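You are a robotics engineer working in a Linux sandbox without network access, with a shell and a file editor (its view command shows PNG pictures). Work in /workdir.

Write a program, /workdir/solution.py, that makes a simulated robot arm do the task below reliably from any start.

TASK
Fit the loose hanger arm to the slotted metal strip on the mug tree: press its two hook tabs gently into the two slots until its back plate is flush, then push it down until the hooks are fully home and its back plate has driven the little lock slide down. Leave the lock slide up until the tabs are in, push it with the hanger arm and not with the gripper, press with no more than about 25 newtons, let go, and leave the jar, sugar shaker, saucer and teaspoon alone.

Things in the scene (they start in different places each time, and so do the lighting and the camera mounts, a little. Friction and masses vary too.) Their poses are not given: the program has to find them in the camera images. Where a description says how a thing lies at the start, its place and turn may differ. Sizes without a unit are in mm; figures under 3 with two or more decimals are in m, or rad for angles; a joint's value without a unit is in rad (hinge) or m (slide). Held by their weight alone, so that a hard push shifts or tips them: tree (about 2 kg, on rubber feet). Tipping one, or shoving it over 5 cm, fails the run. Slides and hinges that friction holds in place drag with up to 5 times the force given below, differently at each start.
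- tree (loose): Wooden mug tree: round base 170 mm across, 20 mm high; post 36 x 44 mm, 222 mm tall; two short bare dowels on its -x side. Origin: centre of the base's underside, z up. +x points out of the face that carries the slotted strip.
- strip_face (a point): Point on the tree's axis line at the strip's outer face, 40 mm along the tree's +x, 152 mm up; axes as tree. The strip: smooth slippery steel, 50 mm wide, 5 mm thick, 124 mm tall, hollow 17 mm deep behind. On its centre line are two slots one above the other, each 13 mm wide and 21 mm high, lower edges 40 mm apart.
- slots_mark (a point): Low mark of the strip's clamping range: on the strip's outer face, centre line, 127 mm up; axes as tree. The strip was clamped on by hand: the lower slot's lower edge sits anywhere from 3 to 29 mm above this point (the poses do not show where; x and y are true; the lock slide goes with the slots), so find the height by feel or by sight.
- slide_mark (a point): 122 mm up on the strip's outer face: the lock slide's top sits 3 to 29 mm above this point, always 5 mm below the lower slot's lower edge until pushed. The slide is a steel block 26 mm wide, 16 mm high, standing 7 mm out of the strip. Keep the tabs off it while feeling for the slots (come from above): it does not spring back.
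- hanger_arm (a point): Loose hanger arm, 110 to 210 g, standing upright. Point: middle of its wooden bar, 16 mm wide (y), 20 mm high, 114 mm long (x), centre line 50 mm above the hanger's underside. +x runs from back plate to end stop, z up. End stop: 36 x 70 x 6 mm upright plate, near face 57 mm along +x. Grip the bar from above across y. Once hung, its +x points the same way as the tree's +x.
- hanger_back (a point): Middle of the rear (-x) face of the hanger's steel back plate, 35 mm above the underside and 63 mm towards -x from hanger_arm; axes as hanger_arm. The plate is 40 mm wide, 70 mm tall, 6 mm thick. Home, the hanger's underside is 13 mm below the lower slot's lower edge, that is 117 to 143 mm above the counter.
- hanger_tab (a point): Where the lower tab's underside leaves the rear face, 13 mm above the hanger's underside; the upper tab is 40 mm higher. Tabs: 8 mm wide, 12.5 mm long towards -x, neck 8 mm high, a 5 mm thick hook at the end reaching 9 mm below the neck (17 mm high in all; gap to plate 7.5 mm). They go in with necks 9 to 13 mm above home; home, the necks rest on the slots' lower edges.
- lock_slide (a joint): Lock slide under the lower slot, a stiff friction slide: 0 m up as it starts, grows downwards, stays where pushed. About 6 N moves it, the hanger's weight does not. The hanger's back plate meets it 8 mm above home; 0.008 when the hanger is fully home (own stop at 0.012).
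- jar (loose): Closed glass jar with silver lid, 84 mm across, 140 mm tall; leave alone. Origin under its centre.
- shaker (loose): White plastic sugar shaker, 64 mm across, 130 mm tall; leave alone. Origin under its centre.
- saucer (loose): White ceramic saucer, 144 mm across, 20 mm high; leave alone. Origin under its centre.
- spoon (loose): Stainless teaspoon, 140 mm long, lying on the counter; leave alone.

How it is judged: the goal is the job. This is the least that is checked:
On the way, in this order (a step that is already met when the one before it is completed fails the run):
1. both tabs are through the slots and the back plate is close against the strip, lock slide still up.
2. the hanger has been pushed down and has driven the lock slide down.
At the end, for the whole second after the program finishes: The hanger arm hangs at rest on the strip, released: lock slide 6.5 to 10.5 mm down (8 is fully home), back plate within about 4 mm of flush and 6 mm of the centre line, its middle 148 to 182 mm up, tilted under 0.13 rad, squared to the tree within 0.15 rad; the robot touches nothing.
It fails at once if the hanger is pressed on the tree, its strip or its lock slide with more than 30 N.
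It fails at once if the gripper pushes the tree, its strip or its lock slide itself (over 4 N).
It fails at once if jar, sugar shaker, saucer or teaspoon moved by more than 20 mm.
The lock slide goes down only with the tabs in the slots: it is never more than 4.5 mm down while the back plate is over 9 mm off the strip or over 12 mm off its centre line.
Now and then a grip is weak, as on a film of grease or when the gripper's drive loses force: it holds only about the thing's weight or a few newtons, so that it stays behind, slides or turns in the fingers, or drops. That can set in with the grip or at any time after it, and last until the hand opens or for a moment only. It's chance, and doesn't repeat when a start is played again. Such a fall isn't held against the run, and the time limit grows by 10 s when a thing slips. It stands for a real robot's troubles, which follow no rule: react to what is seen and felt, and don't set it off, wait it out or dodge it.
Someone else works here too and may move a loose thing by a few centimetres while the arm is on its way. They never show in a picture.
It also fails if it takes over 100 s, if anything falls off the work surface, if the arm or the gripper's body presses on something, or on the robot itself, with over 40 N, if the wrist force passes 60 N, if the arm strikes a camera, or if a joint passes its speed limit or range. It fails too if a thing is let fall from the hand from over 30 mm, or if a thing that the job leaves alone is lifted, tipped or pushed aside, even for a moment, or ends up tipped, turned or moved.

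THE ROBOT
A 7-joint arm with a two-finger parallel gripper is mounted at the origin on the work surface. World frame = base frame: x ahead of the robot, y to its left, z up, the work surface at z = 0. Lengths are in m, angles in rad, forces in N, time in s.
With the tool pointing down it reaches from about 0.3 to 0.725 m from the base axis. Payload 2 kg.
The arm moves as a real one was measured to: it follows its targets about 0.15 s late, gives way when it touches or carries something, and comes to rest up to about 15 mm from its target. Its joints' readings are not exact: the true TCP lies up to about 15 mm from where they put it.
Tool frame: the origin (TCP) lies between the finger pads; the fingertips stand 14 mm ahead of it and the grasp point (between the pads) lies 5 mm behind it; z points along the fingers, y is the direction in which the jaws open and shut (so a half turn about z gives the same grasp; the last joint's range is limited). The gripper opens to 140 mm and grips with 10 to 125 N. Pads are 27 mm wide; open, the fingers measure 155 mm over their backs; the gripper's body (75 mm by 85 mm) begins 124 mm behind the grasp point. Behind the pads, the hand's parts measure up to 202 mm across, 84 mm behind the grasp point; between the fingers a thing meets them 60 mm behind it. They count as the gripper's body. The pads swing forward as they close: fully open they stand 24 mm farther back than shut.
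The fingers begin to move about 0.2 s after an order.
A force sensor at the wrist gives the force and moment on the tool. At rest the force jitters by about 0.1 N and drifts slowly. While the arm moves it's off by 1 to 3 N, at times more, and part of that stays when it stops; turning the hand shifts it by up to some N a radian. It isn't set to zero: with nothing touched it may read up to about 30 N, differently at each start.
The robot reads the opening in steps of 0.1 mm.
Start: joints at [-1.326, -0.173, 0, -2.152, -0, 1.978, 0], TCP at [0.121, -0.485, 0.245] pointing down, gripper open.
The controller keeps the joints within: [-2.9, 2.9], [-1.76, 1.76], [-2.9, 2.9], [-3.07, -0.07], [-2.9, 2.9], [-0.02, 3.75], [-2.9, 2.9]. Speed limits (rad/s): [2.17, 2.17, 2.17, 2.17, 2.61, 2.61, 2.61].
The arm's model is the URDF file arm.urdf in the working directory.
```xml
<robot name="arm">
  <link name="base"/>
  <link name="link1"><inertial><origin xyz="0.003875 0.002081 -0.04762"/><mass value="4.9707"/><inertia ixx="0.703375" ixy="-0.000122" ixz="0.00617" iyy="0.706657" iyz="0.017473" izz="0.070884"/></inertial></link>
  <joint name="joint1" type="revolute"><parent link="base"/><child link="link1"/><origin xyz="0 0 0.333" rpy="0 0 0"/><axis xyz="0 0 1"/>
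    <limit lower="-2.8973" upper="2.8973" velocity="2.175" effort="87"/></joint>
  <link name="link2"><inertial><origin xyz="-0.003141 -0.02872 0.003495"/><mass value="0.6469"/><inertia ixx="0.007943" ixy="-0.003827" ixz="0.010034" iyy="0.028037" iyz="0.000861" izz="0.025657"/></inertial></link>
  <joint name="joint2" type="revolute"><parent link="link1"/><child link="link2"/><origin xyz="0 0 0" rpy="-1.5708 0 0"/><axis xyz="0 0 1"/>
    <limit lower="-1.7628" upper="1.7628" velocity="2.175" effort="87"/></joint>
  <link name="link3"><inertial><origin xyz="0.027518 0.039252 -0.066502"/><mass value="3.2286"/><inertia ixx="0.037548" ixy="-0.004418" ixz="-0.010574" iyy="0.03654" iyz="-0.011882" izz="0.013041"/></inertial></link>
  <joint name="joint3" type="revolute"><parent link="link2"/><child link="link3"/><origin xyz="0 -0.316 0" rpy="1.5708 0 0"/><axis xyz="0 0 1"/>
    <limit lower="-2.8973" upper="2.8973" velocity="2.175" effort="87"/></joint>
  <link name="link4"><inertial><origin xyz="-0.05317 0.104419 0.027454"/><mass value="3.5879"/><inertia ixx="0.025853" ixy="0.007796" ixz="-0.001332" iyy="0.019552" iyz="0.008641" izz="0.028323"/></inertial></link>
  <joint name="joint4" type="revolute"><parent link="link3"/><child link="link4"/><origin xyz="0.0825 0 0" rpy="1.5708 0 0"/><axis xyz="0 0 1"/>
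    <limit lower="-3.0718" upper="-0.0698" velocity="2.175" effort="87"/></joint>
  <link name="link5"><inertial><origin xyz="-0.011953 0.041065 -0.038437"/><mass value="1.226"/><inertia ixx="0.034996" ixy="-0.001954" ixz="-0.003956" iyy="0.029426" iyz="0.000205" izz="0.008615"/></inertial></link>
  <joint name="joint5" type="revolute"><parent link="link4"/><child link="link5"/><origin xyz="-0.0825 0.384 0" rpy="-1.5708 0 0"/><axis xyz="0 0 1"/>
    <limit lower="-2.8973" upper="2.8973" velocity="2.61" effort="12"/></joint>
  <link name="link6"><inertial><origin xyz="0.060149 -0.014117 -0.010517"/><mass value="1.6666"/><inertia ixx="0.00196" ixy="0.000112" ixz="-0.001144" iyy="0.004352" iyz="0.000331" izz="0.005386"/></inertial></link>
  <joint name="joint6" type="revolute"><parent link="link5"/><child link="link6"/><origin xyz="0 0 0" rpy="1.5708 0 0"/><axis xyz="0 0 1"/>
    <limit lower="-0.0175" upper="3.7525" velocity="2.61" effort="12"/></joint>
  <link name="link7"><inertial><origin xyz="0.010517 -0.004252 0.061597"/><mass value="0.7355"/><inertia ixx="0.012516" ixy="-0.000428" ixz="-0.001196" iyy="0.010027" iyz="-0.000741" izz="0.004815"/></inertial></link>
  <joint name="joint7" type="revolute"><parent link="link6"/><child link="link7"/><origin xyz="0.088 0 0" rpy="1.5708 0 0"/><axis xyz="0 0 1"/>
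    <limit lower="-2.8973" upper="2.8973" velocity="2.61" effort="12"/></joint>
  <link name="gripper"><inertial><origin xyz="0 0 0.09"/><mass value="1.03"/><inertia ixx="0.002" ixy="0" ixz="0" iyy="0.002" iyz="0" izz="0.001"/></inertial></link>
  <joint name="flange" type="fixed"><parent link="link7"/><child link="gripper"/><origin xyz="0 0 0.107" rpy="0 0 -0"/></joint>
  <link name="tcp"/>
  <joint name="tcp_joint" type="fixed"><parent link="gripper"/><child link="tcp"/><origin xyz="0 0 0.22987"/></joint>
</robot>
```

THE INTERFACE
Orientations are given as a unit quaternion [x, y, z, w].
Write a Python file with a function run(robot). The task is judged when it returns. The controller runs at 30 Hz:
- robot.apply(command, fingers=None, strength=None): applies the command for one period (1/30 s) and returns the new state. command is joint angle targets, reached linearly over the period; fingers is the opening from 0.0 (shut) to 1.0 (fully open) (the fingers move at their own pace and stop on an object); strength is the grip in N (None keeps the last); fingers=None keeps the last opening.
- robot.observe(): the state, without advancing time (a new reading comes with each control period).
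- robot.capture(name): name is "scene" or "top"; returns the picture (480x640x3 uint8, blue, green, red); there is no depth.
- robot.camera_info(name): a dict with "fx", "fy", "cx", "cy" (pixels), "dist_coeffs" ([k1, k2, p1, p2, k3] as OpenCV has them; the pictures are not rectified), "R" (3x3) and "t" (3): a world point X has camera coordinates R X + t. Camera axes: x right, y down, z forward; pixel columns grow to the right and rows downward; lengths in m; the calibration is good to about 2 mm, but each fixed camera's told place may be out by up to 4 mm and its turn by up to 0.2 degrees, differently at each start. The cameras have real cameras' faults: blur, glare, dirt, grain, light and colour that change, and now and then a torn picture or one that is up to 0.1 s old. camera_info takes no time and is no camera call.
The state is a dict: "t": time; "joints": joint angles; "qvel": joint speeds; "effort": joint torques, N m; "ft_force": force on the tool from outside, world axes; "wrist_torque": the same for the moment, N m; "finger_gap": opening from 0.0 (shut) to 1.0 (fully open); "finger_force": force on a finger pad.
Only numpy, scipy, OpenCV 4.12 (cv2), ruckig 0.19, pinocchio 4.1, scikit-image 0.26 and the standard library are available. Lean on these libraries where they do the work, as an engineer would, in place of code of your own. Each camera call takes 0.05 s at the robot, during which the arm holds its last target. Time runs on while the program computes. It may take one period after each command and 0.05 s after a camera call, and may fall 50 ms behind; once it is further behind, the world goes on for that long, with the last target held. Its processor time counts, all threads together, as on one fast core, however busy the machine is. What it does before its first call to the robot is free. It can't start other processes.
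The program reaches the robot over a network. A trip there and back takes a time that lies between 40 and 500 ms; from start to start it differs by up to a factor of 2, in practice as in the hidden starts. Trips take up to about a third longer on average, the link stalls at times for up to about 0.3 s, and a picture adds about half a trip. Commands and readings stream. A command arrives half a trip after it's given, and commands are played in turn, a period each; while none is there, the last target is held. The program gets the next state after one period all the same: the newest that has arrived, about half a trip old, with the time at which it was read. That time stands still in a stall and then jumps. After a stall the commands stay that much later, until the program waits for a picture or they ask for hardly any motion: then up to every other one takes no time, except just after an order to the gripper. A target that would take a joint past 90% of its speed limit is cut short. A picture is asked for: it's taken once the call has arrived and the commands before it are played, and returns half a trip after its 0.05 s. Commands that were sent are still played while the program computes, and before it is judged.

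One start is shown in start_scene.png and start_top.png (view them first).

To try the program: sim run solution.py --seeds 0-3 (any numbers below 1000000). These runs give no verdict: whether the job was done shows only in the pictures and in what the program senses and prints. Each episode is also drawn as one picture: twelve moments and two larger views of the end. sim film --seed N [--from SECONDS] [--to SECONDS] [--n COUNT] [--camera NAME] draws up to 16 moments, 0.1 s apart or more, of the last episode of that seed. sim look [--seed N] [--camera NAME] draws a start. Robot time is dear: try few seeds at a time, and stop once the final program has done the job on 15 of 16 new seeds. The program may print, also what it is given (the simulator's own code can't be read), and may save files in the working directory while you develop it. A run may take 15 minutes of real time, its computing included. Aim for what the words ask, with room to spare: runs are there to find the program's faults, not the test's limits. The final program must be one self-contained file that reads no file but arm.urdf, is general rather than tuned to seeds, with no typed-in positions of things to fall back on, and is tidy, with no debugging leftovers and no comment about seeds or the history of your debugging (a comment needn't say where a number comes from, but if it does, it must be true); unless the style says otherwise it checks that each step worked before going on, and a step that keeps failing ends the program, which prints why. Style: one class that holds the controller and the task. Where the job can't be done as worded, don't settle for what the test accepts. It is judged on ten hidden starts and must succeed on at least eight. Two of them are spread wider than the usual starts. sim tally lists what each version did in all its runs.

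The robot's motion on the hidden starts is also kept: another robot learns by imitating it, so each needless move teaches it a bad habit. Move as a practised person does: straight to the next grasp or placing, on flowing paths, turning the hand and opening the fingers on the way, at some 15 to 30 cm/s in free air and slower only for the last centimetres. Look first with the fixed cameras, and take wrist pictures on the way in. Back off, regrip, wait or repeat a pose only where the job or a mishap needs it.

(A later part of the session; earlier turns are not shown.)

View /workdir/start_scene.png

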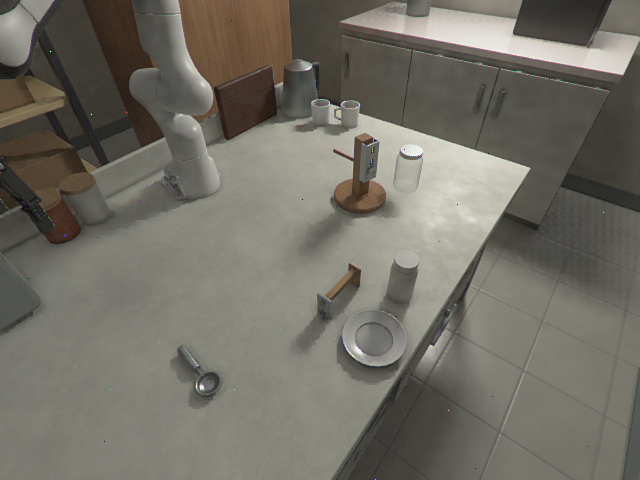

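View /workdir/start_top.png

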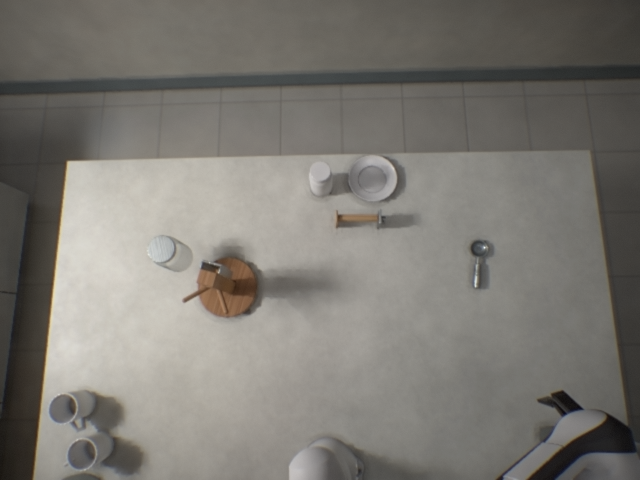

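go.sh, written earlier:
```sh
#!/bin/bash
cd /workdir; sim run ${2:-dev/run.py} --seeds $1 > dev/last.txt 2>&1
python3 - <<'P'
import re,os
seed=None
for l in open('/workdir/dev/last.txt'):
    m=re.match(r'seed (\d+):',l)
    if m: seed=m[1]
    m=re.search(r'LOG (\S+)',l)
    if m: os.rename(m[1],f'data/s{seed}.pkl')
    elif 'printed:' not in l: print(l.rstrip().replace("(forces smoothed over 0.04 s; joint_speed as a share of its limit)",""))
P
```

```bash
cd /workdir; cat > solution.py <<'EOF'
"""Fit the hanger arm to the slotted strip of the mug tree.

Things are found by drawing their shapes and comparing the drawing with the pictures. The oblique "scene"
camera defines the working frame: it sees the fingers, the hanger and the strip in one picture, so its own
error and that of the joint readings drop out. What one camera can't tell, the place along its line of
sight, is found by feel: the tabs are laid on the strip above the slots and slid down until they drop in.
"""
from collections import deque

import cv2
import numpy as np
import pinocchio as pin
import ruckig
from scipy.interpolate import BSpline
from scipy.spatial.distance import cdist
from scipy.spatial.transform import Rotation

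MM = 1e-3
DT = 1 / 30
AXES = np.eye(3)
UP = np.eye(6)[2]

# The arm: a joint spring plus a Cartesian spring at the flange, and dry friction (fitted to logged torques).
JOINT_SPRING = np.diag([40., 30, 50, 25, 35, 25, 10])
JOINT_DAMPER = np.diag([4., 6, 5, 5, 3, 2, 1])
FLANGE_SPRING = np.diag([750.] * 3 + [15.] * 3)
FLANGE_DAMPER = np.diag([37.] * 3 + [2.] * 3)
FRICTION = np.array([[1.1, 0.1, 0.75, 1.3, 0.9, 0.85, 0.36], [-1.1, -3.0, -0.7, -0.3, -0.85, -0.8, -0.36]])
STROKE = 0.140

# The hanger, in its own frame at the middle of the bar.
BAR_HEIGHT = 0.050
BACK = 0.063
TAB_LENGTH = 0.0125
TAB_POINT = np.array([-BACK - TAB_LENGTH, 0, -0.0175])
GRIP_POINT = np.array([-0.024, 0, -0.003])
HANGER_WEIGHT = 1.6

# The fit. Heights are those of the bar.
STRIP_OUT = 0.040
SLOT_RANGE = (0.130, 0.156)
HOME_ABOVE_SLOT = 0.037
ENTRY_ABOVE_HOME = 0.011
SLIDE_TRAVEL = 0.008
HOVER_GAP = 0.035
CRUISE_HEIGHT = 0.215

OPENING = 0.45
GRIP_FORCE = 110.
PRESS_FORCE = 4.
PUSH_LIMIT = 23.

FINE = 4


# ---------------------------------------------------------------- geometry

def pose(position=(0, 0, 0), yaw=0., pitch=0., roll=0.):
    T = np.eye(4)
    T[:3, :3] = pin.rpy.rpyToMatrix(float(roll), float(pitch), float(yaw))
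    T[:3, 3] = position
    return T


def nudged(T, shift, turn=(0, 0, 0)):
    """T shifted, and turned about its own origin, both in world axes."""
    T = T.copy()
    T[:3, 3] += shift
    T[:3, :3] = pin.exp3(np.asarray(turn, float)) @ T[:3, :3]
    return T


def difference(A, B):
    return np.r_[A[:3, 3] - B[:3, 3], pin.log3(A[:3, :3] @ B[:3, :3].T)]


def relative(A, B):
    """B in the frame A."""
    return np.linalg.solve(A, B)


def carry(T, points):
    return np.asarray(points) @ T[:3, :3].T + T[:3, 3]


def lattice(xs, ys, zs):
    return np.array([[x, y, z] for x in xs for y in ys for z in zs], float)


def wrap(angle):
    return (angle + np.pi) % (2 * np.pi) - np.pi


def azimuth(position):
    return np.arctan2(position[1], position[0])


def condition(mean, covariance, row, value, spread):
    """Update a Gaussian estimate with row @ p = value; also returns the surprise in standard deviations."""
    variance = row @ covariance @ row + spread ** 2
    gain, miss = covariance @ row / variance, value - row @ mean
    return mean + gain * miss, covariance - np.outer(gain, row @ covariance), abs(miss) / np.sqrt(variance)


def tool_pose(x):
    """Pose of the tool from (x, y, z, yaw, pitch, roll); with no pitch and roll it points down."""
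    return pose(x[:3], x[3], x[4], x[5] + np.pi)


def tool_coordinates(T, near=None):
    """The inverse of tool_pose. The yaw is taken near the given one, or else near straight outward."""
    roll, pitch, yaw = pin.rpy.matrixToRpy(T[:3, :3] * [1, -1, -1])
    near = azimuth(T[:3, 3]) if near is None else near
    return np.r_[T[:3, 3], near + wrap(yaw - near), pitch, roll]


def stretch(T):
    """Distance from shoulder to wrist with the tool at T; the elbow is straight at 0.72 m."""
    wrist = carry(T, [0, 0, -0.337]) - [0, 0, 0.333]
    outward = wrist - T[:3, 2] * (wrist @ T[:3, 2])
    return np.linalg.norm(wrist - 0.088 * outward / np.linalg.norm(outward))


def flowing_path(corners, radii):
    """Points along a polyline with rounded corners, and the distance to each (turning counts as distance)."""
    corners, radii = np.asarray(corners, float), [np.inf, *radii, np.inf]
    control = [corners[0]]
    for a, b, radius_a, radius_b in zip(corners, corners[1:], radii, radii[1:]):
        shares = 2 * np.array([radius_a, radius_b]) / max(np.linalg.norm(b[:3] - a[:3]), MM)
        if shares[shares < 1].sum() < 0.95:
            control += [a + (b - a) * share for share in (shares[0], 1 - shares[1]) if 0 < share < 1]
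        control.append(b)
    degree = min(2, len(control) - 1)
    knots = np.r_[[0] * degree, np.linspace(0, 1, len(control) - degree + 1), [1] * degree]
    points = BSpline(knots, np.array(control), degree)(np.linspace(0, 1, 600))
    steps = np.linalg.norm(np.diff(points, axis=0) * [1, 1, 1, 0.2, 0.2, 0.2], axis=1)
    return points, np.r_[0, np.cumsum(steps + 1e-9)]


def along(path, distances):
    points, distance = path
    return np.column_stack([np.interp(distances, distance, column) for column in points.T])


def timing(length, speed, end_speed=0.):
    """Distance covered by the end of each control period of a jerk-limited move."""
    move = ruckig.InputParameter(1)
    move.target_position, move.target_velocity = [length], [end_speed]
    move.max_velocity, move.max_acceleration, move.max_jerk = [speed], [0.7], [3.5]
    trajectory = ruckig.Trajectory(1)
    ruckig.Ruckig(1).calculate(move, trajectory)
    count = max(int(np.ceil(trajectory.duration / DT)), 1)
    return [trajectory.at_time(t)[0][0] for t in np.linspace(0, trajectory.duration, count + 1)[1:]]


# ---------------------------------------------------------------- shapes (mm)
# A face is (corners, shade, place). Faces of one shade have one colour; the place sets the drawing order.
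# Shades named "wood" are wood-coloured, and those named "ignore" cover what is left out of the comparison.

def box(name, x, y, z):
    corners = lattice(x, y, z)
    sides = ([0, 1, 3, 2], [4, 6, 7, 5], [0, 4, 5, 1], [2, 3, 7, 6], [0, 2, 6, 4], [1, 5, 7, 3])
    return [(corners[side], f"{name} {i}", corners.mean(0)) for i, side in enumerate(sides)]


def rod(name, start, end, radius, sides, shades):
    start, end = np.array(start, float), np.array(end, float)
    frame = Rotation.align_vectors([end - start], [[0, 0, 1]])[0]
    angles = np.linspace(0, 2 * np.pi, sides + 1)
    ring = frame.apply(radius * np.c_[np.cos(angles), np.sin(angles), 0 * angles])
    place = (start + end) / 2
    wall = [([start + ring[i], start + ring[i + 1], end + ring[i + 1], end + ring[i]],
             f"{name} {i * shades // sides}", place) for i in range(sides)]
    return wall + [([end, *(end + ring[i:i + 3])], f"{name} end", place) for i in range(0, sides, 2)]


def link(name, start, end, thickness, width):
    """A bar between two (y, z) points, with its thickness at either end, and its width along x."""
    start, end = np.array(start, float), np.array(end, float)
    side = (end - start)[::-1] * [-1, 1] / np.linalg.norm(end - start) / 2
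    outline = [start - side * thickness[0], end - side * thickness[1], end + side * thickness[1],
               start + side * thickness[0]]
    back, front = (np.c_[[x] * 4, outline] for x in (-width / 2, width / 2))
    quads = [front, back[::-1]] + [[back[i - 1], back[i], front[i], front[i - 1]] for i in range(4)]
    return [(quad, name, (0, 0, 0)) for quad in quads]


def solid(faces):
    quads = np.array([face[0] for face in faces], float) * MM
    names, shade = np.unique([face[1] for face in faces], return_inverse=True)
    return dict(quads=quads, normals=np.cross(quads[:, 2] - quads[:, 0], quads[:, 3] - quads[:, 1]),
                places=np.array([face[2] for face in faces], float) * MM, shade=shade, names=names.tolist())


def hanger_shape():
    faces = box("wood bar", (-57, 57), (-8, 8), (-10, 10)) + box("wood stop", (57, 63), (-18, 18), (-50, 20))
    faces += box("plate", (-63, -57), (-20, 20), (-50, 20))
    for z in (-37, 3):
        faces += box("tab", (-70.5, -63), (-4, 4), (z, z + 8)) + box("tab", (-75.5, -70.5), (-4, 4), (z - 9, z + 8))
    return solid(faces)


def strip_shape():
    """The strip with its lock slide; the origin is on its face, at the lower slot's lower edge."""
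    height = (-51, 73)
    faces = [([[-5, -9, -2], [-5, 9, -2], [-5, 9, 63], [-5, -9, 63]], "hollow", (-6, 0, 0))]
    for y, inward in (((-25, -22), "steel 3"), ((22, 25), "steel 2")):
        faces += [(corners, "inside" if shade == inward else shade, place)
                  for corners, shade, place in box("steel", (-22, -5), y, height)]
    for y in ((-25, -6.5), (6.5, 25)):
        faces += box("steel", (-5, 0), y, height)
    for z in ((height[0], 0), (21, 40), (61, height[1])):
        faces += box("steel", (-5, 0), (-6.5, 6.5), z)
    return solid(faces + box("slide", (0, 7), (-13, 13), (-21, -5)))


def finger_shape(gap):
    """The finger on the tool's +y side with its parallel linkage, in the tool frame."""
    angle = np.arcsin(gap / 0.2 - 0.049)
    arm = 100 * np.array([np.sin(angle), np.cos(angle)])
    inner, outer = np.array([12, -158]), np.array([30, -163])
    knuckle = outer + 27.5 * np.array([np.sin(angle + 0.94), np.cos(angle + 0.94)])
    pad, tip = gap / 2 / MM, arm[1] - 86
    return solid(link("finger", inner, inner + arm * 1.03, (9.5, 9.5), 29)
                 + link("finger", knuckle, outer + arm * 1.05, (9.5, 9.5), 25)
                 + link("finger", inner + arm, outer + arm, (11, 11), 23.5)
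                 + link("finger", (pad + 6.2, tip - 67), (pad + 3, tip), (12.4, 6), 23.5)
                 + link("ignore", outer, knuckle + 0.3 * (knuckle - outer), (16, 16), 40))


HANGER = hanger_shape()
STRIP = strip_shape()
BASE = solid(rod("wood base", (0, 0, 0), (0, 0, 20), 85, 40, 8))
POST = solid(box("wood post", (-18, 18), (-22, 22), (20, 222))
             + rod("wood left", (-18, 15, 146), (-67.5, 56.5, 169), 5.5, 8, 4)
             + rod("wood right", (-18, -15, 146), (-67.5, -56.5, 169), 5.5, 8, 4))
WRIST = solid(rod("ignore", (0, 0, -400), (0, 0, -185), 48, 12, 1) + link("ignore", (0, -185), (0, -130), (85, 60), 55)
              + rod("ignore", (0, 0, -255), (64, 64, -255), 32, 8, 1))

# Outline points for keeping clear of the tree, in the frames of the tree, the tool and the hanger.
TREE_POINTS = MM * np.vstack([lattice((-18, 11, 40), (-25, 0, 25), np.linspace(80, 229, 7)),
                              lattice([-45], (-38, 38), [160]), lattice([-72], (-60, 60), [172])])
HAND_POINTS = MM * np.vstack([lattice((-14, 14), (-y, 0, y), [z])
                              for y, z in ((35, 14), (42, -20), (55, -55), (70, -100), (75, -150))])
HANGER_POINTS = MM * np.vstack([lattice((-63, 63), (-20, 20), (-50, -15, 20)), lattice([-75], [0], (-46, 11)),
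                                lattice((-30, 0, 30), [0], (-10, 10))])


def strip_pose(tree):
    """A tree is (x, y, yaw, height of the lower slot's lower edge)."""
    return pose((*tree[:2], 0), tree[2]) @ pose((STRIP_OUT, 0, tree[3]))


def standing(hanger):
    """Pose of a hanger that stands on the counter at (x, y, yaw)."""
    return pose((*hanger[:2], BAR_HEIGHT), hanger[2])


def tree_bodies(view, tree):
    T = pose((*tree[:2], 0), tree[2])
    upper = [(POST, T), (STRIP, strip_pose(tree))]
    return [(BASE, T)] + (upper if (view["eye"] - T[:3, 3]) @ T[:3, 0] > 0 else upper[::-1])


def hand_bodies(view, tool, finger, between=()):
    """The far finger, what lies between the fingers, the near finger and the wrist."""
    far, near = (finger, tool), (finger, tool * [-1, -1, 1, 1])
    if (view["eye"] - tool[:3, 3]) @ tool[:3, 1] > 0:
        far, near = near, far
    return [far, *between, near, (WRIST, tool)]


def far_to_near(view, *groups):
    groups = sorted(groups, key=lambda group: -np.linalg.norm(group[0][1][:2, 3] - view["eye"][:2]))
    return [body for group in groups for body in group]


def ignored(bodies):
    return [(dict(shape, names=["ignore"], shade=0 * shape["shade"]), T) for shape, T in bodies]


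# ---------------------------------------------------------------- vision

def make_view(info, image):
    """A picture with its camera, and maps of how dark each pixel is and how much redder than its surroundings."""
    view = {key: np.asarray(value, float) for key, value in info.items()}
    smooth = cv2.GaussianBlur(image.astype(np.float32), (0, 0), 0.7) + 8
    red = np.log(smooth[..., 2] / smooth[..., 0])
    small = cv2.resize(np.clip(red * 200 + 128, 0, 255).astype(np.uint8), None, fx=0.25, fy=0.25,
                       interpolation=cv2.INTER_AREA)
    around = (cv2.resize(cv2.medianBlur(small, 41).astype(np.float32), red.shape[::-1]) - 128) / 200
    return dict(view, eye=-view["R"].T @ view["t"], image=image, wood=red - around, finger=-np.log(smooth[..., 2]))


def project(view, points):
    c = points @ view["R"].T + view["t"]
    x, y = c[..., 0] / c[..., 2], c[..., 1] / c[..., 2]
    k1, k2, p1, p2, k3 = view["dist_coeffs"]
    r = x * x + y * y
    radial = 1 + r * (k1 + r * (k2 + r * k3))
    return np.stack([view["fx"] * (x * radial + 2 * p1 * x * y + p2 * (r + 2 * x * x)) + view["cx"],
                     view["fy"] * (y * radial + 2 * p2 * x * y + p1 * (r + 2 * y * y)) + view["cy"]], -1)


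def shift_for(view, point, pixels, axes=AXES[:2]):
    """The least shift of a point along the axes that moves its image by so many pixels."""
    slope = (project(view, point + axes * MM) - project(view, point)).T / MM
    return np.linalg.pinv(slope) @ pixels @ axes


def window(view, bodies, margin):
    pixels = np.vstack([project(view, carry(T, shape["quads"].reshape(-1, 3))) for shape, T in bodies])
    size = np.array(view["image"].shape[1::-1])
    low = np.clip(pixels.min(0) - margin, 0, size - 2 * margin).astype(int)
    high = np.clip(pixels.max(0) + margin, low + 2 * margin, size).astype(int)
    return (*low.tolist(), *high.tolist())


def draw(view, bodies, roi):
    """Shade numbers of the bodies (shape, pose), drawn in the order given, FINE times finer than the picture."""
    x0, y0, x1, y1 = roi
    canvas = np.zeros(((y1 - y0) * FINE, (x1 - x0) * FINE), np.uint8)
    first = 1
    for shape, T in bodies:
        eye = (view["eye"] - T[:3, 3]) @ T[:3, :3]
        seen = np.flatnonzero(((eye - shape["quads"][:, 0]) * shape["normals"]).sum(1) > 0)
        seen = seen[np.lexsort(-np.abs(shape["places"][seen] - eye).T[::-1])]
        pixels = (project(view, carry(T, shape["quads"][seen])) - (x0, y0) + 0.5) * FINE - 0.5
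        for quad, shade in zip(np.round(pixels * 16).astype(np.int32), (shape["shade"][seen] + first).tolist()):
            cv2.fillConvexPoly(canvas, quad, shade, cv2.LINE_8, 4)
        first += len(shape["names"])
    return canvas


def paint(canvas, colours):
    return cv2.resize(np.take(colours, canvas, 0), None, fx=1 / FINE, fy=1 / FINE, interpolation=cv2.INTER_AREA)


def shades_named(bodies, word):
    return np.array([False] + [name.startswith(word) for shape, _ in bodies for name in shape["names"]], np.float32)


def band_pass(picture, fine, wide):
    picture = cv2.GaussianBlur(picture, (0, 0), fine) if fine else picture
    return picture - cv2.GaussianBlur(picture, (0, 0), wide)


def robust_regression(A, seen):
    """Solution, residual and weights (inverse variances) of A @ x = seen, with outliers played down."""
    weight = np.ones(len(seen))
    for _ in range(3):
        solution = np.linalg.solve(A.T * weight @ A + 0.01 * np.eye(A.shape[1]), A.T @ (weight * seen))
        residual = seen - A @ solution
        noise = 2 * np.median(residual ** 2) + 0.3
        weight = 1 / (1 + residual ** 2 / (6 * noise))
    return solution, residual, weight / noise


def fit(view, scene, start, spread, steps, blurs, roi, prior=None):
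    """Refine the parameters of scene(p) until its drawing matches the picture, from blurred to sharp.

    The colour of each shade is solved for along the way, and only edges count, so lighting doesn't matter.
    Returns the parameters and their covariance.
    """
    p, steps = np.array(start, float), np.asarray(steps, float)
    prior, firmness = p if prior is None else prior, np.asarray(spread, float) ** -2
    x0, y0, x1, y1 = roi
    h, w = y1 - y0, x1 - x0
    image = view["image"][y0:y1, x0:x1].astype(np.float32)
    planes = (image.mean(2), image[..., 2] - image[..., 0])
    pixel = (np.arange(h * FINE) // FINE * w)[:, None] + np.arange(w * FINE) // FINE
    square = np.ones((3, 3), np.uint8)
    covariance = np.diag(1 / firmness)
    for blur in blurs:
        bodies = scene(p)
        canvas, ignore = draw(view, bodies, roi), shades_named(bodies, "ignore")
        cover = np.bincount((pixel * len(ignore) + canvas).ravel(), minlength=h * w * len(ignore))
        cover = cover.reshape(h, w, -1).astype(np.float32) / FINE ** 2
        near = cv2.dilate((cover[..., 0] < 1).astype(np.uint8), square, iterations=int(2 + blur)) > 0
        near &= cv2.dilate(cover @ ignore, square) == 0
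        used = 1 + np.flatnonzero(cover.sum((0, 1))[1:])
        if near.sum() < 50 or len(used) < 2:
            break
        wide = 2.5 + 1.5 * blur
        colours, channels = np.zeros((len(ignore), 2), np.float32), []
        for c, fine in enumerate((blur, np.hypot(blur, 1.1))):
            soft = np.hypot(fine, 0.65)
            A = band_pass(np.ascontiguousarray(cover[..., used]), soft, wide)[near].astype(float)
            colours[used, c], residual, weight = robust_regression(A, band_pass(planes[c], fine, wide)[near])
            channels.append((soft, A, residual, weight / (25 * soft ** 2)))
        drawing = cv2.GaussianBlur(paint(canvas, colours), (0, 0), 0.5)
        sharpening = cv2.Laplacian(drawing, -1)
        bleeding = np.hypot(cv2.Sobel(drawing, -1, 1, 0, ksize=1), cv2.Sobel(drawing, -1, 0, 1, ksize=1))
        slopes = np.stack([(paint(draw(view, scene(p + d), roi), colours) - paint(draw(view, scene(p - d), roi), colours))
                           / float(2 * d.sum()) for d in np.diag(steps)] + [sharpening, bleeding], -1)
        information, pull = np.diag(firmness), firmness * (prior - p)
        for c, (soft, A, residual, weight) in enumerate(channels):
            J = band_pass(np.ascontiguousarray(slopes[:, :, c]), soft, wide)[near].astype(float)
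            J, A = J[:, :-2], np.c_[A, J[:, -2:]]
            J = J - A @ np.linalg.solve(A.T * weight @ A + 1e-5 * np.eye(A.shape[1]), A.T * weight @ J)
            information = information + J.T * weight @ J
            pull = pull + J.T @ (weight * residual)
        covariance = np.linalg.inv(information)
        change = covariance @ pull
        p = p + 1.2 * change / max(1, np.abs(change / steps).max() / (4 + 4 * blur))
    return p, covariance


def match(view, kind, candidates, reach, cover=()):
    """Slide the "wood" or "finger" parts of each candidate over the picture by up to `reach` pixels.

    Returns the best one's index, its shift in pixels and its correlation. What `cover` hides doesn't count.
    """
    parts = [body for bodies in candidates for body in bodies if body[0]["names"] != ["ignore"]]
    x0, y0, x1, y1 = roi = window(view, [body for body in parts if shades_named([body], kind).any()], 6)
    seen = cv2.copyMakeBorder(view[kind], *[reach] * 4, cv2.BORDER_REPLICATE)[y0:y1 + 2 * reach, x0:x1 + 2 * reach]
    seen = seen - seen.mean()
    free = draw(view, cover, (x0 - reach, y0 - reach, x1 + reach, y1 + reach))[::FINE, ::FINE] == 0
    free = cv2.erode(free.astype(np.float32), np.ones((5, 5)))

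    def total(picture, kernel):
        return cv2.matchTemplate(picture, kernel, cv2.TM_CCORR)

    scores = []
    for bodies in candidates:
        canvas = draw(view, bodies, roi)
        model = cv2.GaussianBlur(paint(canvas, shades_named(bodies, kind)), (0, 0), 1)
        near = cv2.dilate((model > 0.3).astype(np.float32), np.ones((13, 13)))
        near *= paint(canvas, shades_named(bodies, "ignore")) == 0
        model *= near
        count, seen_sum, model_sum = total(free, near) + 1, total(free * seen, near), total(free, model)
        seen_power = total(free * seen ** 2, near) - seen_sum ** 2 / count
        model_power = total(free, model ** 2) - model_sum ** 2 / count
        scores.append((total(free * seen, model) - seen_sum * model_sum / count)
                      / np.sqrt(np.maximum(seen_power, 0.1) * np.maximum(model_power, 0.25 * (model ** 2).sum() + 1)))
    index, row, column = np.unravel_index(np.argmax(scores), np.shape(scores))
    return index, np.array([column, row]) - reach, float(scores[index][row, column])


CELL = 0.004
COUNTER = np.stack(np.meshgrid(np.arange(0.15, 0.9, CELL), np.arange(-0.55, 0.55, CELL), indexing="ij"), -1)


def from_above(view, picture, height):
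    pixels = project(view, np.dstack([COUNTER, np.full(COUNTER.shape[:2], height)])).astype(np.float32)
    return cv2.remap(picture, pixels[..., 0], pixels[..., 1], cv2.INTER_LINEAR)


def contrast(plan, inside, outside):
    return np.maximum(cv2.filter2D(plan, -1, inside / inside.sum() - outside / outside.sum()), 0)


def spot_tree(views):
    """Where both cameras see a wooden disc the size of the tree's base."""
    u = np.arange(-28, 29) * CELL
    r = np.hypot(u[:, None], u)
    score = np.prod([contrast(from_above(view, view["wood"], 0.02), r < 0.08, abs(r - 0.102) < 0.01)
                     for view in views], 0)
    return COUNTER[np.unravel_index(score.argmax(), score.shape)]


def spot_bar(views, covers, height):
    """Where, and along which line, both cameras see a wooden bar at this height."""
    plans = []
    for view, cover in zip(views, covers):
        free = draw(view, cover, (0, 0, *view["wood"].shape[::-1]))[::FINE, ::FINE] == 0
        plans.append(from_above(view, view["wood"] * cv2.erode(free.astype(np.float32), np.ones((7, 7))), height))
    u = np.arange(-18, 19) * CELL
    angles = np.arange(0, np.pi, np.pi / 18)
    scores = []
    for a in angles:
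        ahead, across = abs(u[:, None] * np.cos(a) + u * np.sin(a)), abs(u * np.cos(a) - u[:, None] * np.sin(a))
        bar, beside = (ahead < 0.056) & (across < 0.008), (ahead < 0.045) & (abs(across - 0.025) < 0.007)
        scene, top = (cv2.dilate(contrast(plan, bar, beside), np.ones((3, 3))) for plan in plans)
        scores.append((scene + 0.02) * (top + 0.005))
    index, *cell = np.unravel_index(np.argmax(scores), np.shape(scores))
    return np.r_[COUNTER[tuple(cell)], angles[index]]


def match_tree(view, guess, turns, reach, cover=()):
    """The tree near a guess, roughly, and how well it matches."""
    guesses = [guess + np.array([0, 0, turn, 0]) for turn in turns]
    index, pixels, score = match(view, "wood", [tree_bodies(view, tree) for tree in guesses], reach, cover)
    return guesses[index] + np.r_[shift_for(view, np.r_[guess[:2], 0.08], pixels), 0], score


def fit_tree(view, tree, slot_spread, cover=()):
    return fit(view, lambda p: tree_bodies(view, p) + list(cover), tree, [0.01, 0.01, 0.3, slot_spread],
               [MM, MM, 0.02, MM], [2, 1, 1, 0, 0], window(view, tree_bodies(view, tree), 9))[0]


def match_standing(view, guess, turns, reach, cover):
    """The standing hanger near a guess, roughly, and how well it matches."""
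    guesses = [guess + np.array([0, 0, turn]) for turn in turns]
    index, pixels, score = match(view, "wood", [[(HANGER, standing(h))] for h in guesses], reach, cover)
    return guesses[index] + shift_for(view, standing(guess)[:3, 3], pixels), score


def fit_standing(view, hanger, scene):
    return fit(view, lambda p: scene([(HANGER, standing(p))]), hanger, [0.01, 0.01, 0.3], [MM, MM, 0.02],
               [1, 1, 0, 0], window(view, [(HANGER, standing(hanger))], 9))[0]


# ---------------------------------------------------------------- the controller and the task

class HangerFitter:
    def __init__(self, robot):
        cv2.setNumThreads(1)
        self.model = pin.buildModelFromUrdf("arm.urdf")
        self.data = self.model.createData()
        self.tcp, self.flange = self.model.getFrameId("tcp"), self.model.getFrameId("gripper")
        self.robot = robot
        self.state = robot.observe()
        self.stale = False
        self.forces = deque([self.state["ft_force"]], 5)
        self.zero = self.state["ft_force"]

        self.q = np.array(self.state["joints"])
        self.target = self.forward(self.q)
        self.sent = deque([(self.target, self.q)] * 30, 30)
        self.lags = [7]
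        self.speed = np.zeros(7)
        self.sliding = np.zeros(7)
        self.friction = FRICTION.copy()
        self.trim = np.zeros(6)
        self.weight = 0.

        self.tree = None             # (x, y, yaw, slot height)
        self.hanger = None           # (x, y, yaw) where it stands or last stood
        self.bias = np.zeros(3)      # seen minus read position of the tool, in axes that turn with the arm
        self.grip = None             # the tool as seen, in the hanger's frame
        self.held = None             # the tool as read, in the hanger's frame
        self.doubt = None            # covariance of the tabs' place, in the strip's axes

    # ------------------------------------------------------------ kinematics and sensing

    def forward(self, q):
        pin.framesForwardKinematics(self.model, self.data, q)
        return self.data.oMf[self.tcp].homogeneous.copy()

    def jacobian(self, q, frame):
        return pin.computeFrameJacobian(self.model, self.data, q, frame, pin.LOCAL_WORLD_ALIGNED).copy()

    def inverse(self, T, q, rounds=3):
        """The joint angles near q that put the tool at T, with the elbow kept bent."""
        for _ in range(rounds):
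            J = self.jacobian(q, self.tcp)
            q = q + J.T @ np.linalg.solve(J @ J.T + 1e-4 * np.eye(6), difference(T, self.forward(q)))
            q[3] = min(q[3], -0.65)
        return q

    def elbow_swing(self, q):
        return np.linalg.svd(self.jacobian(q, self.tcp))[2][-1]

    def posture(self, x):
        """Joint angles for tool coordinates x: elbow up, swung aside only as far as the last joint needs."""
        ahead = azimuth(x)
        q = self.inverse(tool_pose(x), np.array([ahead, 0.3, 0, -2, 0, 2.3, ahead - x[3]]), 12)
        for _ in range(60):
            if abs(q[6]) < self.model.upperPositionLimit[6] - 0.17:
                break
            swing = self.elbow_swing(q)
            q = self.inverse(tool_pose(x), q - 0.04 * swing * np.sign(swing[6] * q[6]))
        return q

    def tool(self):
        """The tool's pose according to the joint readings."""
        return self.forward(np.array(self.state["joints"]))

    def here(self):
        return tool_coordinates(self.target, self.q[0] + self.q[2] - self.q[6])

    def bias_at(self, T):
        return pose(yaw=azimuth(T[:3, 3]))[:3, :3] @ self.bias

    def gap(self):
        return self.state["finger_gap"] * STROKE

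    def force(self):
        return (self.forces[-1] + self.forces[-2]) / 2 - self.zero

    def tare(self):
        self.zero = np.mean(self.forces, 0)

    def holding(self):
        return 0.007 < self.gap() < 0.019

    def firm(self):
        return self.holding() and self.state["finger_force"] > 0.4 * GRIP_FORCE

    def look(self, name="scene"):
        image = self.robot.capture(name)
        self.state = self.robot.observe()
        self.forces.append(self.state["ft_force"])
        self.sent.extend([self.sent[-1]] * 15)
        return make_view(self.robot.camera_info(name), image)

    # ------------------------------------------------------------ control

    def step(self, target, posture=None, free=(), lean=(0, 0, 0), fingers=None):
        """One control period towards a tool pose.

        The command is offset by the spring stretch that damping, inertia, friction and the force `lean` take
        up, and an integrator trims what is left, except along the unit vectors `free`, where things may touch.
        """
        q = self.inverse(nudged(target, self.trim[:3], self.trim[3:]), self.q if posture is None else posture)
        speed = (q - self.q) / DT
        self.sliding = np.clip(self.sliding + np.clip((q - self.q) / 0.0004, -0.7, 0.7), -1, 1)
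        J = self.jacobian(q, self.flange)
        torque = ((JOINT_DAMPER + J.T @ FLANGE_DAMPER @ J) @ speed
                  + pin.crba(self.model, self.data, q) @ np.clip((speed - self.speed) / DT, -3, 3)
                  + (self.friction[0] * (1 + self.sliding) + self.friction[1] * (1 - self.sliding)) / 2
                  + self.jacobian(q, self.tcp)[:3].T @ (self.weight * AXES[2] + lean))
        command = q + np.linalg.solve(JOINT_SPRING + J.T @ FLANGE_SPRING @ J, torque)
        command = np.clip(command, self.model.lowerPositionLimit + 0.05, self.model.upperPositionLimit - 0.05)
        self.q, self.speed, self.target = q, speed, target
        self.sent.append((target, q))
        before, self.state = self.state, self.robot.apply(command, fingers, GRIP_FORCE)
        self.stale = self.state["t"] <= before["t"]
        if not self.stale:
            self.forces.append(self.state["ft_force"])
            self.update_trim(free)
            if not len(free):
                self.learn_arm(before)

    def update_trim(self, free):
        lag = int(np.percentile(self.lags, 30))
        then = self.sent[-lag][0]
        error = difference(then, self.tool())
        for axis in free:
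            error[:3] -= axis * (axis @ error[:3])
        pace = np.linalg.norm(difference(self.sent[-lag - 1][0], then) * [1, 1, 1, 0.2, 0.2, 0.2]) / DT
        slack = np.array([0.2 * MM] * 3 + [0.002] * 3)
        self.trim += 1.5 * DT * (error - np.clip(error, -slack, slack)) / (1 + (pace / 0.03) ** 2)
        self.trim = np.clip(self.trim * (1 - DT * min(5 * pace, 1)), -30 * slack, 30 * slack)

    def learn_arm(self, before):
        """Learn each joint's friction and the link's delay (in periods) from free motion."""
        q, speed = np.array(self.state["joints"]), np.array(self.state["qvel"])
        acceleration = (speed - before["qvel"]) / (self.state["t"] - before["t"])
        drag = (self.state["effort"] - pin.rnea(self.model, self.data, q, speed, acceleration)
                - self.weight * self.jacobian(q, self.tcp)[2])
        if np.abs(acceleration).max() < 1.5:
            moving = np.array([speed > 0.02, speed < -0.02])
            self.friction += moving * np.clip(drag - self.friction, -0.4, 0.4) * 0.08
        if np.linalg.norm(speed) > 0.3:
            self.lags.append(len(self.sent) - np.argmin([np.linalg.norm(q - sent) for _, sent in self.sent]))
            self.lags[-1] = min(self.lags[-1], len(self.sent) - 1)

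    def hold(self, seconds, until=None, **orders):
        for _ in range(round(seconds / DT)):
            self.step(self.target, **orders)
            if until and until():
                return True
        return False

    def follow(self, path, speed=0.3, end_speed=0., repose=False, stop=None, **orders):
        """Follow a path of tool coordinates. If stop() comes true, brake and return False."""
        length = path[1][-1]
        start, goal = self.q, self.posture(path[0][-1]) if repose else self.q
        distances = timing(length, speed, end_speed)
        for i, (s, x) in enumerate(zip(distances, along(path, distances))):
            posture = None
            if repose:
                swing = self.elbow_swing(self.q)
                wanted = start + (goal - start) * min(1.1 * s / length, 1)
                posture = self.q + swing * np.clip(0.3 * swing @ (wanted - self.q), -DT, DT)
            self.step(tool_pose(x), posture, **orders)
            if stop and stop():
                stride = s - distances[max(i - 1, 0)]
                for x in along(path, s + np.cumsum(np.arange(stride, 0, -2 * DT ** 2)[1:])):
                    self.step(tool_pose(x), **orders)
                return False
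        return True

    def move(self, *poses, radius=0.03, **options):
        """Move through nearby tool poses."""
        here = self.here()
        corners = [here] + [tool_coordinates(T, here[3]) for T in poses]
        return self.follow(flowing_path(corners, [radius] * (len(poses) - 1)), **options)

    def route(self, T, outline):
        """The shortest flowing path to T that is within reach, above the loose things and clear of the tree."""
        here, goal = self.here(), tool_coordinates(T)
        tree = carry(pose((*self.tree[:2], 0), self.tree[2]), TREE_POINTS)
        across = np.array([goal[1] - here[1], here[0] - goal[0], 0, 0, 0, 0])
        across /= max(np.linalg.norm(across), 0.1)
        paths = []
        for height in CRUISE_HEIGHT + np.arange(5) * 0.03:
            start, end = (x + UP * max(height - x[2], 0) for x in (here, goal))
            for aside, share in [(0, 0.5)] + [(a, s) for a in (-0.2, -0.12, -0.05, 0.05, 0.12, 0.2) for s in (0.5, 0.8)]:
                middle = start + (end - start) * share + across * aside
                corners = [(x, radius) for x, radius, needed in ((start, 0.06, start[2] > here[2] + MM),
                                                                 (middle, np.inf, True),
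                                                                 (end, 0.05, end[2] > goal[2] + MM)) if needed]
                paths.append(flowing_path([here, *(x for x, _ in corners), goal], [r for _, r in corners]))
        best, least = None, np.inf
        for path in sorted(paths, key=lambda path: path[1][-1]):
            cost = path[1][-1]
            if cost > least:
                break
            poses = [tool_pose(x) for x in along(path, np.arange(0, cost, 0.02))]
            clearance = [cdist(carry(P, outline), tree).min() for P in poses]
            cost += 10 * sum(max(0.04 - c, 0) + max(0.3 - np.hypot(*P[:2, 3]), 0) + 10 * max(stretch(P) - 0.695, 0)
                             for c, P in zip(clearance, poses))
            if cost < least:
                best, least = path, cost
        return best

    # ------------------------------------------------------------ finding things

    def survey(self):
        """Find the tree and the standing hanger with both cameras."""
        views = [self.look("scene"), self.look("top")]
        guess = np.r_[spot_tree(views), 0, np.mean(SLOT_RANGE)]
        top_tree, top_score = match_tree(views[1], guess, np.arange(-np.pi, np.pi, np.pi / 12), 5)
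        top_tree = fit_tree(views[1], top_tree, 0.01)
        tree, score = match_tree(views[0], np.r_[guess[:2], top_tree[2], guess[3]], [0], 7)
        self.tree = fit_tree(views[0], tree, 0.015)
        self.tree[2] += 0.3 * wrap(top_tree[2] - self.tree[2])
        trees = [tree_bodies(views[0], self.tree), tree_bodies(views[1], top_tree)]
        guess = spot_bar(views, trees, BAR_HEIGHT + 0.005)
        ends = [[match_standing(view, guess, end + np.array([-0.1, 0, 0.1]), 6, cover)
                 for view, cover in zip(views, trees)] for end in (0, np.pi)]
        found = max(ends, key=lambda end: end[0][1] + end[1][1])
        self.hanger, top_hanger = (fit_standing(view, hanger, lambda body: far_to_near(view, body, cover))
                                   for view, (hanger, _), cover in zip(views, found, trees))
        self.hanger[2] += 0.5 * wrap(top_hanger[2] - self.hanger[2])
        print('survey', self.tree, top_tree - self.tree, round(score, 2), round(top_score, 2), self.hanger, np.array([[m for _, m in e] for e in ends]).ravel())

    def check_tree(self, view, cover):
        """Notice if the tree has been moved."""
        tree, score = match_tree(view, self.tree, [0], 24, cover)
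        print('tree check', tree - self.tree, round(score, 2))
        if score > 0.55 and np.linalg.norm(tree[:2] - self.tree[:2]) > 0.004:
            tree, _ = match_tree(view, tree, np.linspace(-0.4, 0.4, 7), 4, cover)
            self.tree = fit_tree(view, tree, 0.0005, ignored(cover))
            print('tree moved', self.tree)

    def check_before_grasp(self):
        """With the open hand over the hanger, see where the hand really is and whether things were moved."""
        view, read, finger = self.look(), self.tool(), finger_shape(self.gap())
        tool = nudged(read, self.bias_at(read))
        trees = tree_bodies(view, self.tree)
        _, pixels, score = match(view, "finger", [hand_bodies(view, tool, finger)], 12)
        start = tool[:3, 3] - read[:3, 3] + shift_for(view, tool[:3, 3], pixels, AXES)
        hand = hand_bodies(view, nudged(read, start), finger)
        self.check_tree(view, hand)
        trees = tree_bodies(view, self.tree)

        def scene(shift, body):
            return far_to_near(view, body + hand_bodies(view, nudged(read, shift), finger), trees)

        hanger, seen = match_standing(view, self.hanger, np.linspace(-0.45, 0.45, 7), 24, hand + trees)
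        change = hanger - self.hanger
        moved = seen > 0.6 and (np.linalg.norm(change[:2]) > 0.005 or abs(change[2]) > 0.1)
        if moved:
            self.hanger = fit_standing(view, hanger, lambda body: scene(start, body))
        body = [(HANGER, standing(self.hanger))]
        shift, _ = fit(view, lambda p: scene(p, body), start, [0.005] * 3, [MM] * 3, [1, 0, 0],
                       window(view, [(finger, T) for shape, T in hand if shape is finger], 6), np.zeros(3))
        self.bias = shift @ pose(yaw=azimuth(read[:3, 3]))[:3, :3]
        print('pregrasp', self.bias * 1e3, round(score, 2), change, round(seen, 2), moved)

    def check_in_hand(self):
        """See where the held hanger is. Returns whether it is where it should be in the fingers."""
        view, read, finger = self.look(), self.tool(), finger_shape(max(self.gap(), 0.014))
        tool = nudged(read, self.bias_at(read))
        expected = tool @ np.linalg.inv(self.grip)

        def poses(p):
            """p: the hanger's shift, the turn of hand and hanger, and the hanger's slide and pitch in the hand."""
            T = nudged(tool, p[:3], p[3:6])
            grasp = T @ pose((0, 0, 0), 0, -p[8]) @ np.linalg.inv(self.grip)
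            return nudged(T, -expected[:3, [0, 2]] @ p[6:8]), grasp

        def held_bodies(p):
            T, H = poses(p)
            return hand_bodies(view, T, finger, [(HANGER, H)])

        _, pixels, score = match(view, "finger", [held_bodies(np.zeros(9))], 6)
        hand_shift = shift_for(view, tool[:3, 3], pixels, AXES)
        guesses = [np.r_[hand_shift, np.zeros(5), pitch] for pitch in np.arange(-6, 7) * 0.12]
        hand = hand_bodies(view, nudged(tool, hand_shift), finger)
        index, pixels, seen = match(view, "wood", [[(HANGER, poses(p)[1])] for p in guesses], 10, hand[1:] + tree_bodies(view, self.tree)[1:2])
        print('inhand coarse', hand_shift * 1e3, round(score, 2), guesses[index][8], pixels, round(seen, 2))
        start = guesses[index] * 1.
        start[8] = 0
        self.check_tree(view, held_bodies(start))
        trees = tree_bodies(view, self.tree)
        p, covariance = fit(view, lambda p: trees + held_bodies(p), start,
                            [0.004, 0.004, 0.002, 0.01, 0.01, 0.015, 0.004, 0.004, 0.02], [MM] * 3 + [0.015] * 3 + [MM, MM, 0.02],
                            [1, 1, 0, 0], window(view, held_bodies(start)[:3], 7), np.zeros(9))
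        T, H = poses(p)
        self.held = relative(H, read)
        strip = strip_pose(self.tree)[:3, :3]
        tab = np.array([carry(poses(p + d)[1], TAB_POINT) - carry(H, TAB_POINT) for d in np.eye(9) * 1e-4]) @ strip / 1e-4
        self.doubt = tab.T @ covariance @ tab + np.eye(3) * (0.7 * MM) ** 2
        print('inhand', (p * 1e3).round(1), (np.sqrt(np.diag(covariance)) * 1e3).round(1), (np.sqrt(np.diag(self.doubt)) * 1e3).round(1))
        return True

    # ------------------------------------------------------------ picking up

    def entry(self, offset):
        """The hanger's pose with its tabs' tips at (gap, aside, up) from the middle of the slots' mouths."""
        return strip_pose(self.tree) @ pose(np.add(offset, (BACK + TAB_LENGTH, 0, HOME_ABOVE_SLOT + ENTRY_ABOVE_HOME)))

    def hover(self):
        return self.entry((HOVER_GAP, 0, max(CRUISE_HEIGHT - self.entry((0, 0, 0))[2, 3], 0.012)))

    def choose_grip(self):
        """Grip near the back plate, with the hand leaning back as far as the reach to the tree needs."""
        above = nudged(standing(self.hanger), (0, 0, CRUISE_HEIGHT - BAR_HEIGHT))
        grips = [pose(GRIP_POINT, 0, -tilt, np.pi) for tilt in np.linspace(0, 0.35, 15)]
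        return min(grips, key=lambda grip: max(stretch(self.hover() @ grip), stretch(above @ grip) - 0.02, 0.66))

    def close(self):
        """Close the fingers and wait for a steady grip."""
        self.hold(1.5, lambda: self.state["finger_force"] > 0.8 * GRIP_FORCE or self.gap() < 0.004, fingers=0., free=AXES)
        self.hold(0.1, free=AXES)
        return self.firm()

    def pick(self):
        grip = self.choose_grip()
        grasp = standing(self.hanger) @ grip
        self.follow(self.route(nudged(grasp, self.bias_at(grasp) * -1 + (0, 0, 0.065)), HAND_POINTS), repose=True, fingers=OPENING)
        self.hold(0.1)
        self.check_before_grasp()
        self.tare()
        grasp = standing(self.hanger) @ grip
        grasp = nudged(grasp, -self.bias_at(grasp))
        if not self.move(nudged(grasp, (0, 0, 0.06)), grasp, radius=0.015, speed=0.15, stop=lambda: self.force()[2] > 6):
            return False
        if not self.close():
            return False
        read = self.tool()
        self.grip = relative(standing(self.hanger), nudged(read, self.bias_at(read)))
        tilt = pin.rpy.matrixToRpy(self.grip[:3, :3])[1]
        self.grip = pose(self.grip[:3, 3] * [1, 0, 1], 0, tilt, np.pi)
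        self.weight = HANGER_WEIGHT
        return True

    def bring(self):
        goal = self.hover() @ self.grip
        outline = np.vstack([HAND_POINTS, carry(np.linalg.inv(self.grip), HANGER_POINTS)])
        if not self.follow(self.route(nudged(goal, -self.bias_at(goal)), outline), repose=True, stop=lambda: not self.firm()):
            return False
        self.hold(0.15)
        return self.check_in_hand()

    # ------------------------------------------------------------ fitting

    def offset(self):
        """The tabs' measured (gap, aside, up)."""
        return carry(relative(self.entry((0, 0, 0)), self.tool() @ np.linalg.inv(self.held)), TAB_POINT) - TAB_POINT

    def felt(self):
        """The force on the hanger, in the strip's axes."""
        return self.force() @ strip_pose(self.tree)[:3, :3]

    def press(self, aim, velocity, lean=1., free=1):
        """One period of pressing gently on the strip while moving along it. `aim` is updated in place."""
        axes = strip_pose(self.tree)[:3, :3].T
        miss = self.felt()[0] - PRESS_FORCE
        if not self.stale:
            aim += DT * np.r_[np.clip(0.005 * (miss - np.clip(miss, -0.6, 0.6)), -0.02, 0.02), velocity]
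        self.step(self.entry(aim) @ self.held, free=axes[:free], lean=-lean * PRESS_FORCE * axes[0])

    def touch(self, spot):
        """Lay the tabs on the strip at (aside, up). Returns the gap at which it was felt."""
        aim = np.r_[0.004 + np.sqrt(self.doubt[0, 0]), spot]
        self.move(self.entry(aim + (0.008, 0, 0)) @ self.held, self.entry(aim) @ self.held, speed=0.08, end_speed=0.017,
                  stop=lambda: self.felt()[0] > 4)
        while self.felt()[0] < 1.5 and aim[0] > -0.025:
            self.press(aim, (0, 0), lean=0.)
        return self.offset()[0]

    def slide(self, aim, end):
        """Slide the tabs along the strip to `end`. Returns whether they dropped into the slots."""
        face = self.offset()[0]
        for tick in range(240):
            way = end - aim[1:]
            felt = self.felt()
            if self.offset()[0] < face - 0.0025:
                return True
            if felt[2] > 3 or np.linalg.norm(self.offset()[1:] - end) < 0.0007:
                break
            speed = 0.009 * np.clip(felt[0] / PRESS_FORCE * 2 - 0.3, 0, 1)
            self.press(aim, way * min(speed / max(np.linalg.norm(way), 1e-6), 1 / DT))
        return False

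    def yielding(self):
        felt = self.felt()[1:]
        return 0.003 * (felt - np.clip(felt, -0.7, 0.7))

    def enter(self, aim):
        aim[1:] = self.offset()[1:]
        for tick in range(90):
            self.press(aim, self.yielding(), free=3)
            if self.offset()[0] < 0.002 - TAB_LENGTH and self.felt()[0] > 0.6 * PRESS_FORCE:
                return True
        return False

    def push_home(self, aim):
        top = self.offset()[2]
        for tick in range(150):
            push = self.felt()[2]
            self.press(aim, (self.yielding()[0], -np.clip(0.002 * (PUSH_LIMIT - push), -0.02, 0.018)), free=3)
            if push > PUSH_LIMIT - 2 or self.offset()[2] < top - 0.018:
                break
        print('push', push, top * 1e3, self.offset() * 1e3)

    def insert(self):
        self.tare()
        slope = self.doubt[1, 2] / (self.doubt[2, 2] + (1.5 * MM) ** 2)
        gap = self.touch(0.008 * np.array([slope, 1]))
        shift, self.doubt, surprise = condition(np.zeros(3), self.doubt, AXES[0], -gap, MM)
        print('touch', gap * 1e3, shift * 1e3, surprise)
        shift[0] = -gap
        self.held = pose(-shift) @ self.held
        aim = self.offset()
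        slope = self.doubt[1, 2] / (self.doubt[2, 2] + (1.5 * MM) ** 2)
        found = self.slide(aim, -0.0045 * aim[1:] / aim[2])
        print('slide', found, self.offset() * 1e3)
        if not found:
            return False
        found = self.enter(aim)
        print('enter', found, self.offset() * 1e3)
        if not found:
            return False
        self.probe(aim)
        self.push_home(aim)
        return True

    def probe(self, aim):
        pass

    def release(self):
        self.trim[:] = 0
        self.move(self.tool(), speed=0.08, free=AXES)
        self.weight = 0.
        self.hold(1., lambda: self.gap() > 0.04, fingers=OPENING, free=AXES)
        self.move(nudged(self.target, -0.07 * self.target[:3, 2]), speed=0.2)

    def run(self):
        self.survey()
        if self.pick() and self.bring() and self.insert():
            self.release()
            self.look()
        else:
            print('gave up')


def run(robot):
    HangerFitter(robot).run()
EOF
cat > dev/run.py <<'EOF'
import sys, pickle, traceback; sys.path.insert(0,'/workdir')
import numpy as np, solution as S
np.set_printoptions(precision=4,suppress=True,linewidth=200)
class Spy:
    def __init__(s,r): s.r=r; s.log=[]; s.pics=[]; s.task=None
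    def observe(s): return s.r.observe()
    def camera_info(s,n): return s.r.camera_info(n)
    def capture(s,n):
        im=s.r.capture(n); s.pics.append(dict(cam=n,im=im,state=s.r.observe(),i=len(s.log),by=sys._getframe(2).f_code.co_name,vars={k:np.copy(v) for k,v in vars(s.task).items() if isinstance(v,(np.ndarray,float))})); return im
    def apply(s,c,f=None,st=None):
        o=s.r.apply(c,f,st); t=s.task; fr=sys._getframe(1); names=[]
        while fr and fr.f_code.co_name!='run': names.append(fr.f_code.co_name); fr=fr.f_back
        s.log.append(dict(cmd=np.array(c),state=o,target=t.target,q=t.q,trim=t.trim.copy(),zero=t.zero,held=t.held,tree=np.copy(t.tree),lag=int(np.percentile(t.lags,30)),ph='/'.join([n for n in names[:0:-1] if n not in('press','follow')][-2:]))); return o
def run(robot,cls=S.HangerFitter):
    spy=Spy(robot); fits=[]; real=S.fit
    def fit(view,scene,start,spread,steps,blurs,roi,*a,**k):
        r=real(view,scene,start,spread,steps,blurs,roi,*a,**k); fits.append(dict(pic=[i for i,p in enumerate(spy.pics) if p['im'] is view['image']][0],bodies=scene(r[0]),roi=roi,start=np.array(start),p=r[0].copy(),cov=r[1])); return r
    S.fit=fit
    info={c:robot.camera_info(c) for c in('scene','top')}
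    name='data/r%08d.pkl'%int(abs(info['scene']['t'][0])*1e8); print('LOG',name)
    task=spy.task=cls(spy)
    try: task.run()
    except Exception: traceback.print_exc(file=sys.stdout)
    finally:
        S.fit=real
        pickle.dump(dict(info=info,log=spy.log,pics=spy.pics,fits=fits,friction=task.friction),open(name,'wb'))
EOF
sed -i "s/if m: os.rename(m\[1\],f'data\/s{seed}.pkl')/if m: os.path.exists(m[1]) and os.rename(m[1],f'data\/s{seed}.pkl')/" dev/go.sh
python3 - <<'EOF'
s=open('/workdir/dev/an.py').read()
s=s[:s.index("if __name__")]+'''def fits_sheet(d,n=4):
    ims=[]
    for f in d['fits']:
        if d['pics'][f['pic']]['cam']=='scene':
            r=f['roi']; ims.append(overlay(view(d,f['pic']),f['bodies'],np.array([r[0]+r[2],r[1]+r[3]])/2,125,4))
    return ims
if __name__=='__main__':
    d=load(sys.argv[1]); L=d['log']; t0=float(sys.argv[2]) if len(sys.argv)>2 else 0; t1=float(sys.argv[3]) if len(sys.argv)>3 else 1e9
    T=[fk(l['state']['joints']) for l in L]
    for i,l in enumerate(L):
        R=S.pose(yaw=l['tree'][2])[:3,:3]; l['T']=T[i]; e=S.difference(T[i],L[max(i-l['lag']+1,0)]['target']); l['E']=np.r_[e[:3]@R,e[3:]@R]; l['F']=(l['state']['ft_force']-l['zero'])@R
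        ent=S.strip_pose(l['tree'])@S.pose((.0755,0,.048))
        l['off']=S.carry(S.relative(ent,T[i]@np.linalg.inv(l['held'])),S.TAB_POINT)-S.TAB_POINT if l['held'] is not None else np.zeros(3)
    L=[l for l in L if t0<=l['state']['t']<=t1]; t=np.array([l['state']['t'] for l in L]); E=np.array([l['E'] for l in L])
    marks=[(i,L[i]['ph']) for i in range(len(L)) if i==0 or L[i]['ph']!=L[i-1]['ph']]
    plot([('pos',[l['T'][:3,3] for l in L]) if not t0 else ('tab offset',[l['off']*1e3 for l in L],(-18,14)),('err mm',E[:,:3]*1e3,(-6,6)),('err mrad',E[:,3:]*1e3,(-30,30)),('force',[l['F'] for l in L]),('q',[l['state']['joints'] for l in L]) if not t0 else ('force',[l['F'] for l in L],(-3,7)),('grip',[[l['state']['finger_gap']*140,l['state']['finger_force']] for l in L])],t,marks,W=1500,H=210)
    sheet(fits_sheet(d),4); print('lag',L[-1]['lag'],d['friction'].round(2).tolist())
'''
open('/workdir/dev/an.py','w').write(s)
EOF
cat > dev/fake.py <<'EOF'
"""Offline: survey on stored pictures, ideal kinematic arm."""
import sys,json,time; sys.path.insert(0,'/workdir/dev')
from an import *
class Fake:
    def __init__(s,seed): s.seed=seed; s.info=json.load(open('/workdir/data/g%03d_info.json'%seed)); s.q=np.array([-1.326,-.173,0,-2.152,0,1.978,0]); s.t=0; s.qs=[]; s.cs=[]
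    def observe(s): return dict(t=s.t,joints=s.q,qvel=np.zeros(7),effort=np.zeros(7),ft_force=np.zeros(3),finger_gap=.1,finger_force=110)
    def capture(s,c): return cv2.imread('/workdir/data/g%03d_%s0.png'%(s.seed,c))
    def camera_info(s,c): return s.info[c]
    def apply(s,c,*a): s.q=s.task.q; s.qs.append(s.q); s.cs.append(c); s.t+=1/30; return s.observe()
if __name__=='__main__':
  for seed in range(26):
    r=Fake(seed); t=r.task=S.HangerFitter(r); t.update_trim=lambda f:0; t0=time.process_time(); t.survey(); t1=time.process_time()
    g=t.choose_grip(); p1=t.route(S.nudged(S.standing(t.hanger)@g,(0,0,.065)),S.HAND_POINTS); t2=time.process_time(); t.follow(p1,repose=True); qa=t.q; t.move(S.standing(t.hanger)@g); ta=r.t
    p2=t.route(t.hover()@g,np.vstack([S.HAND_POINTS,S.carry(np.linalg.inv(g),S.HANGER_POINTS)])); t.follow(p2,repose=True)
    print('   ',seed,'cpu %.2f %.2f'%(t1-t0,t2-t1),'tilt %.2f'%g[0,2],'T %.1f %.1f'%(ta,r.t-ta),'H',p1[0][:,2].max().round(2),p2[0][:,2].max().round(2),'vmax',(np.abs(np.diff(r.cs,axis=0))*30/M.velocityLimit).max().round(2),(np.abs(np.diff(r.qs,axis=0))*30/M.velocityLimit).max().round(2),'q7',np.abs(r.qs)[:,6].max().round(2),'q4',np.array(r.qs)[:,3].max().round(2),qa.round(1),t.q[2].round(2))
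EOF
OMP_NUM_THREADS=1 python3 dev/fake.py
```

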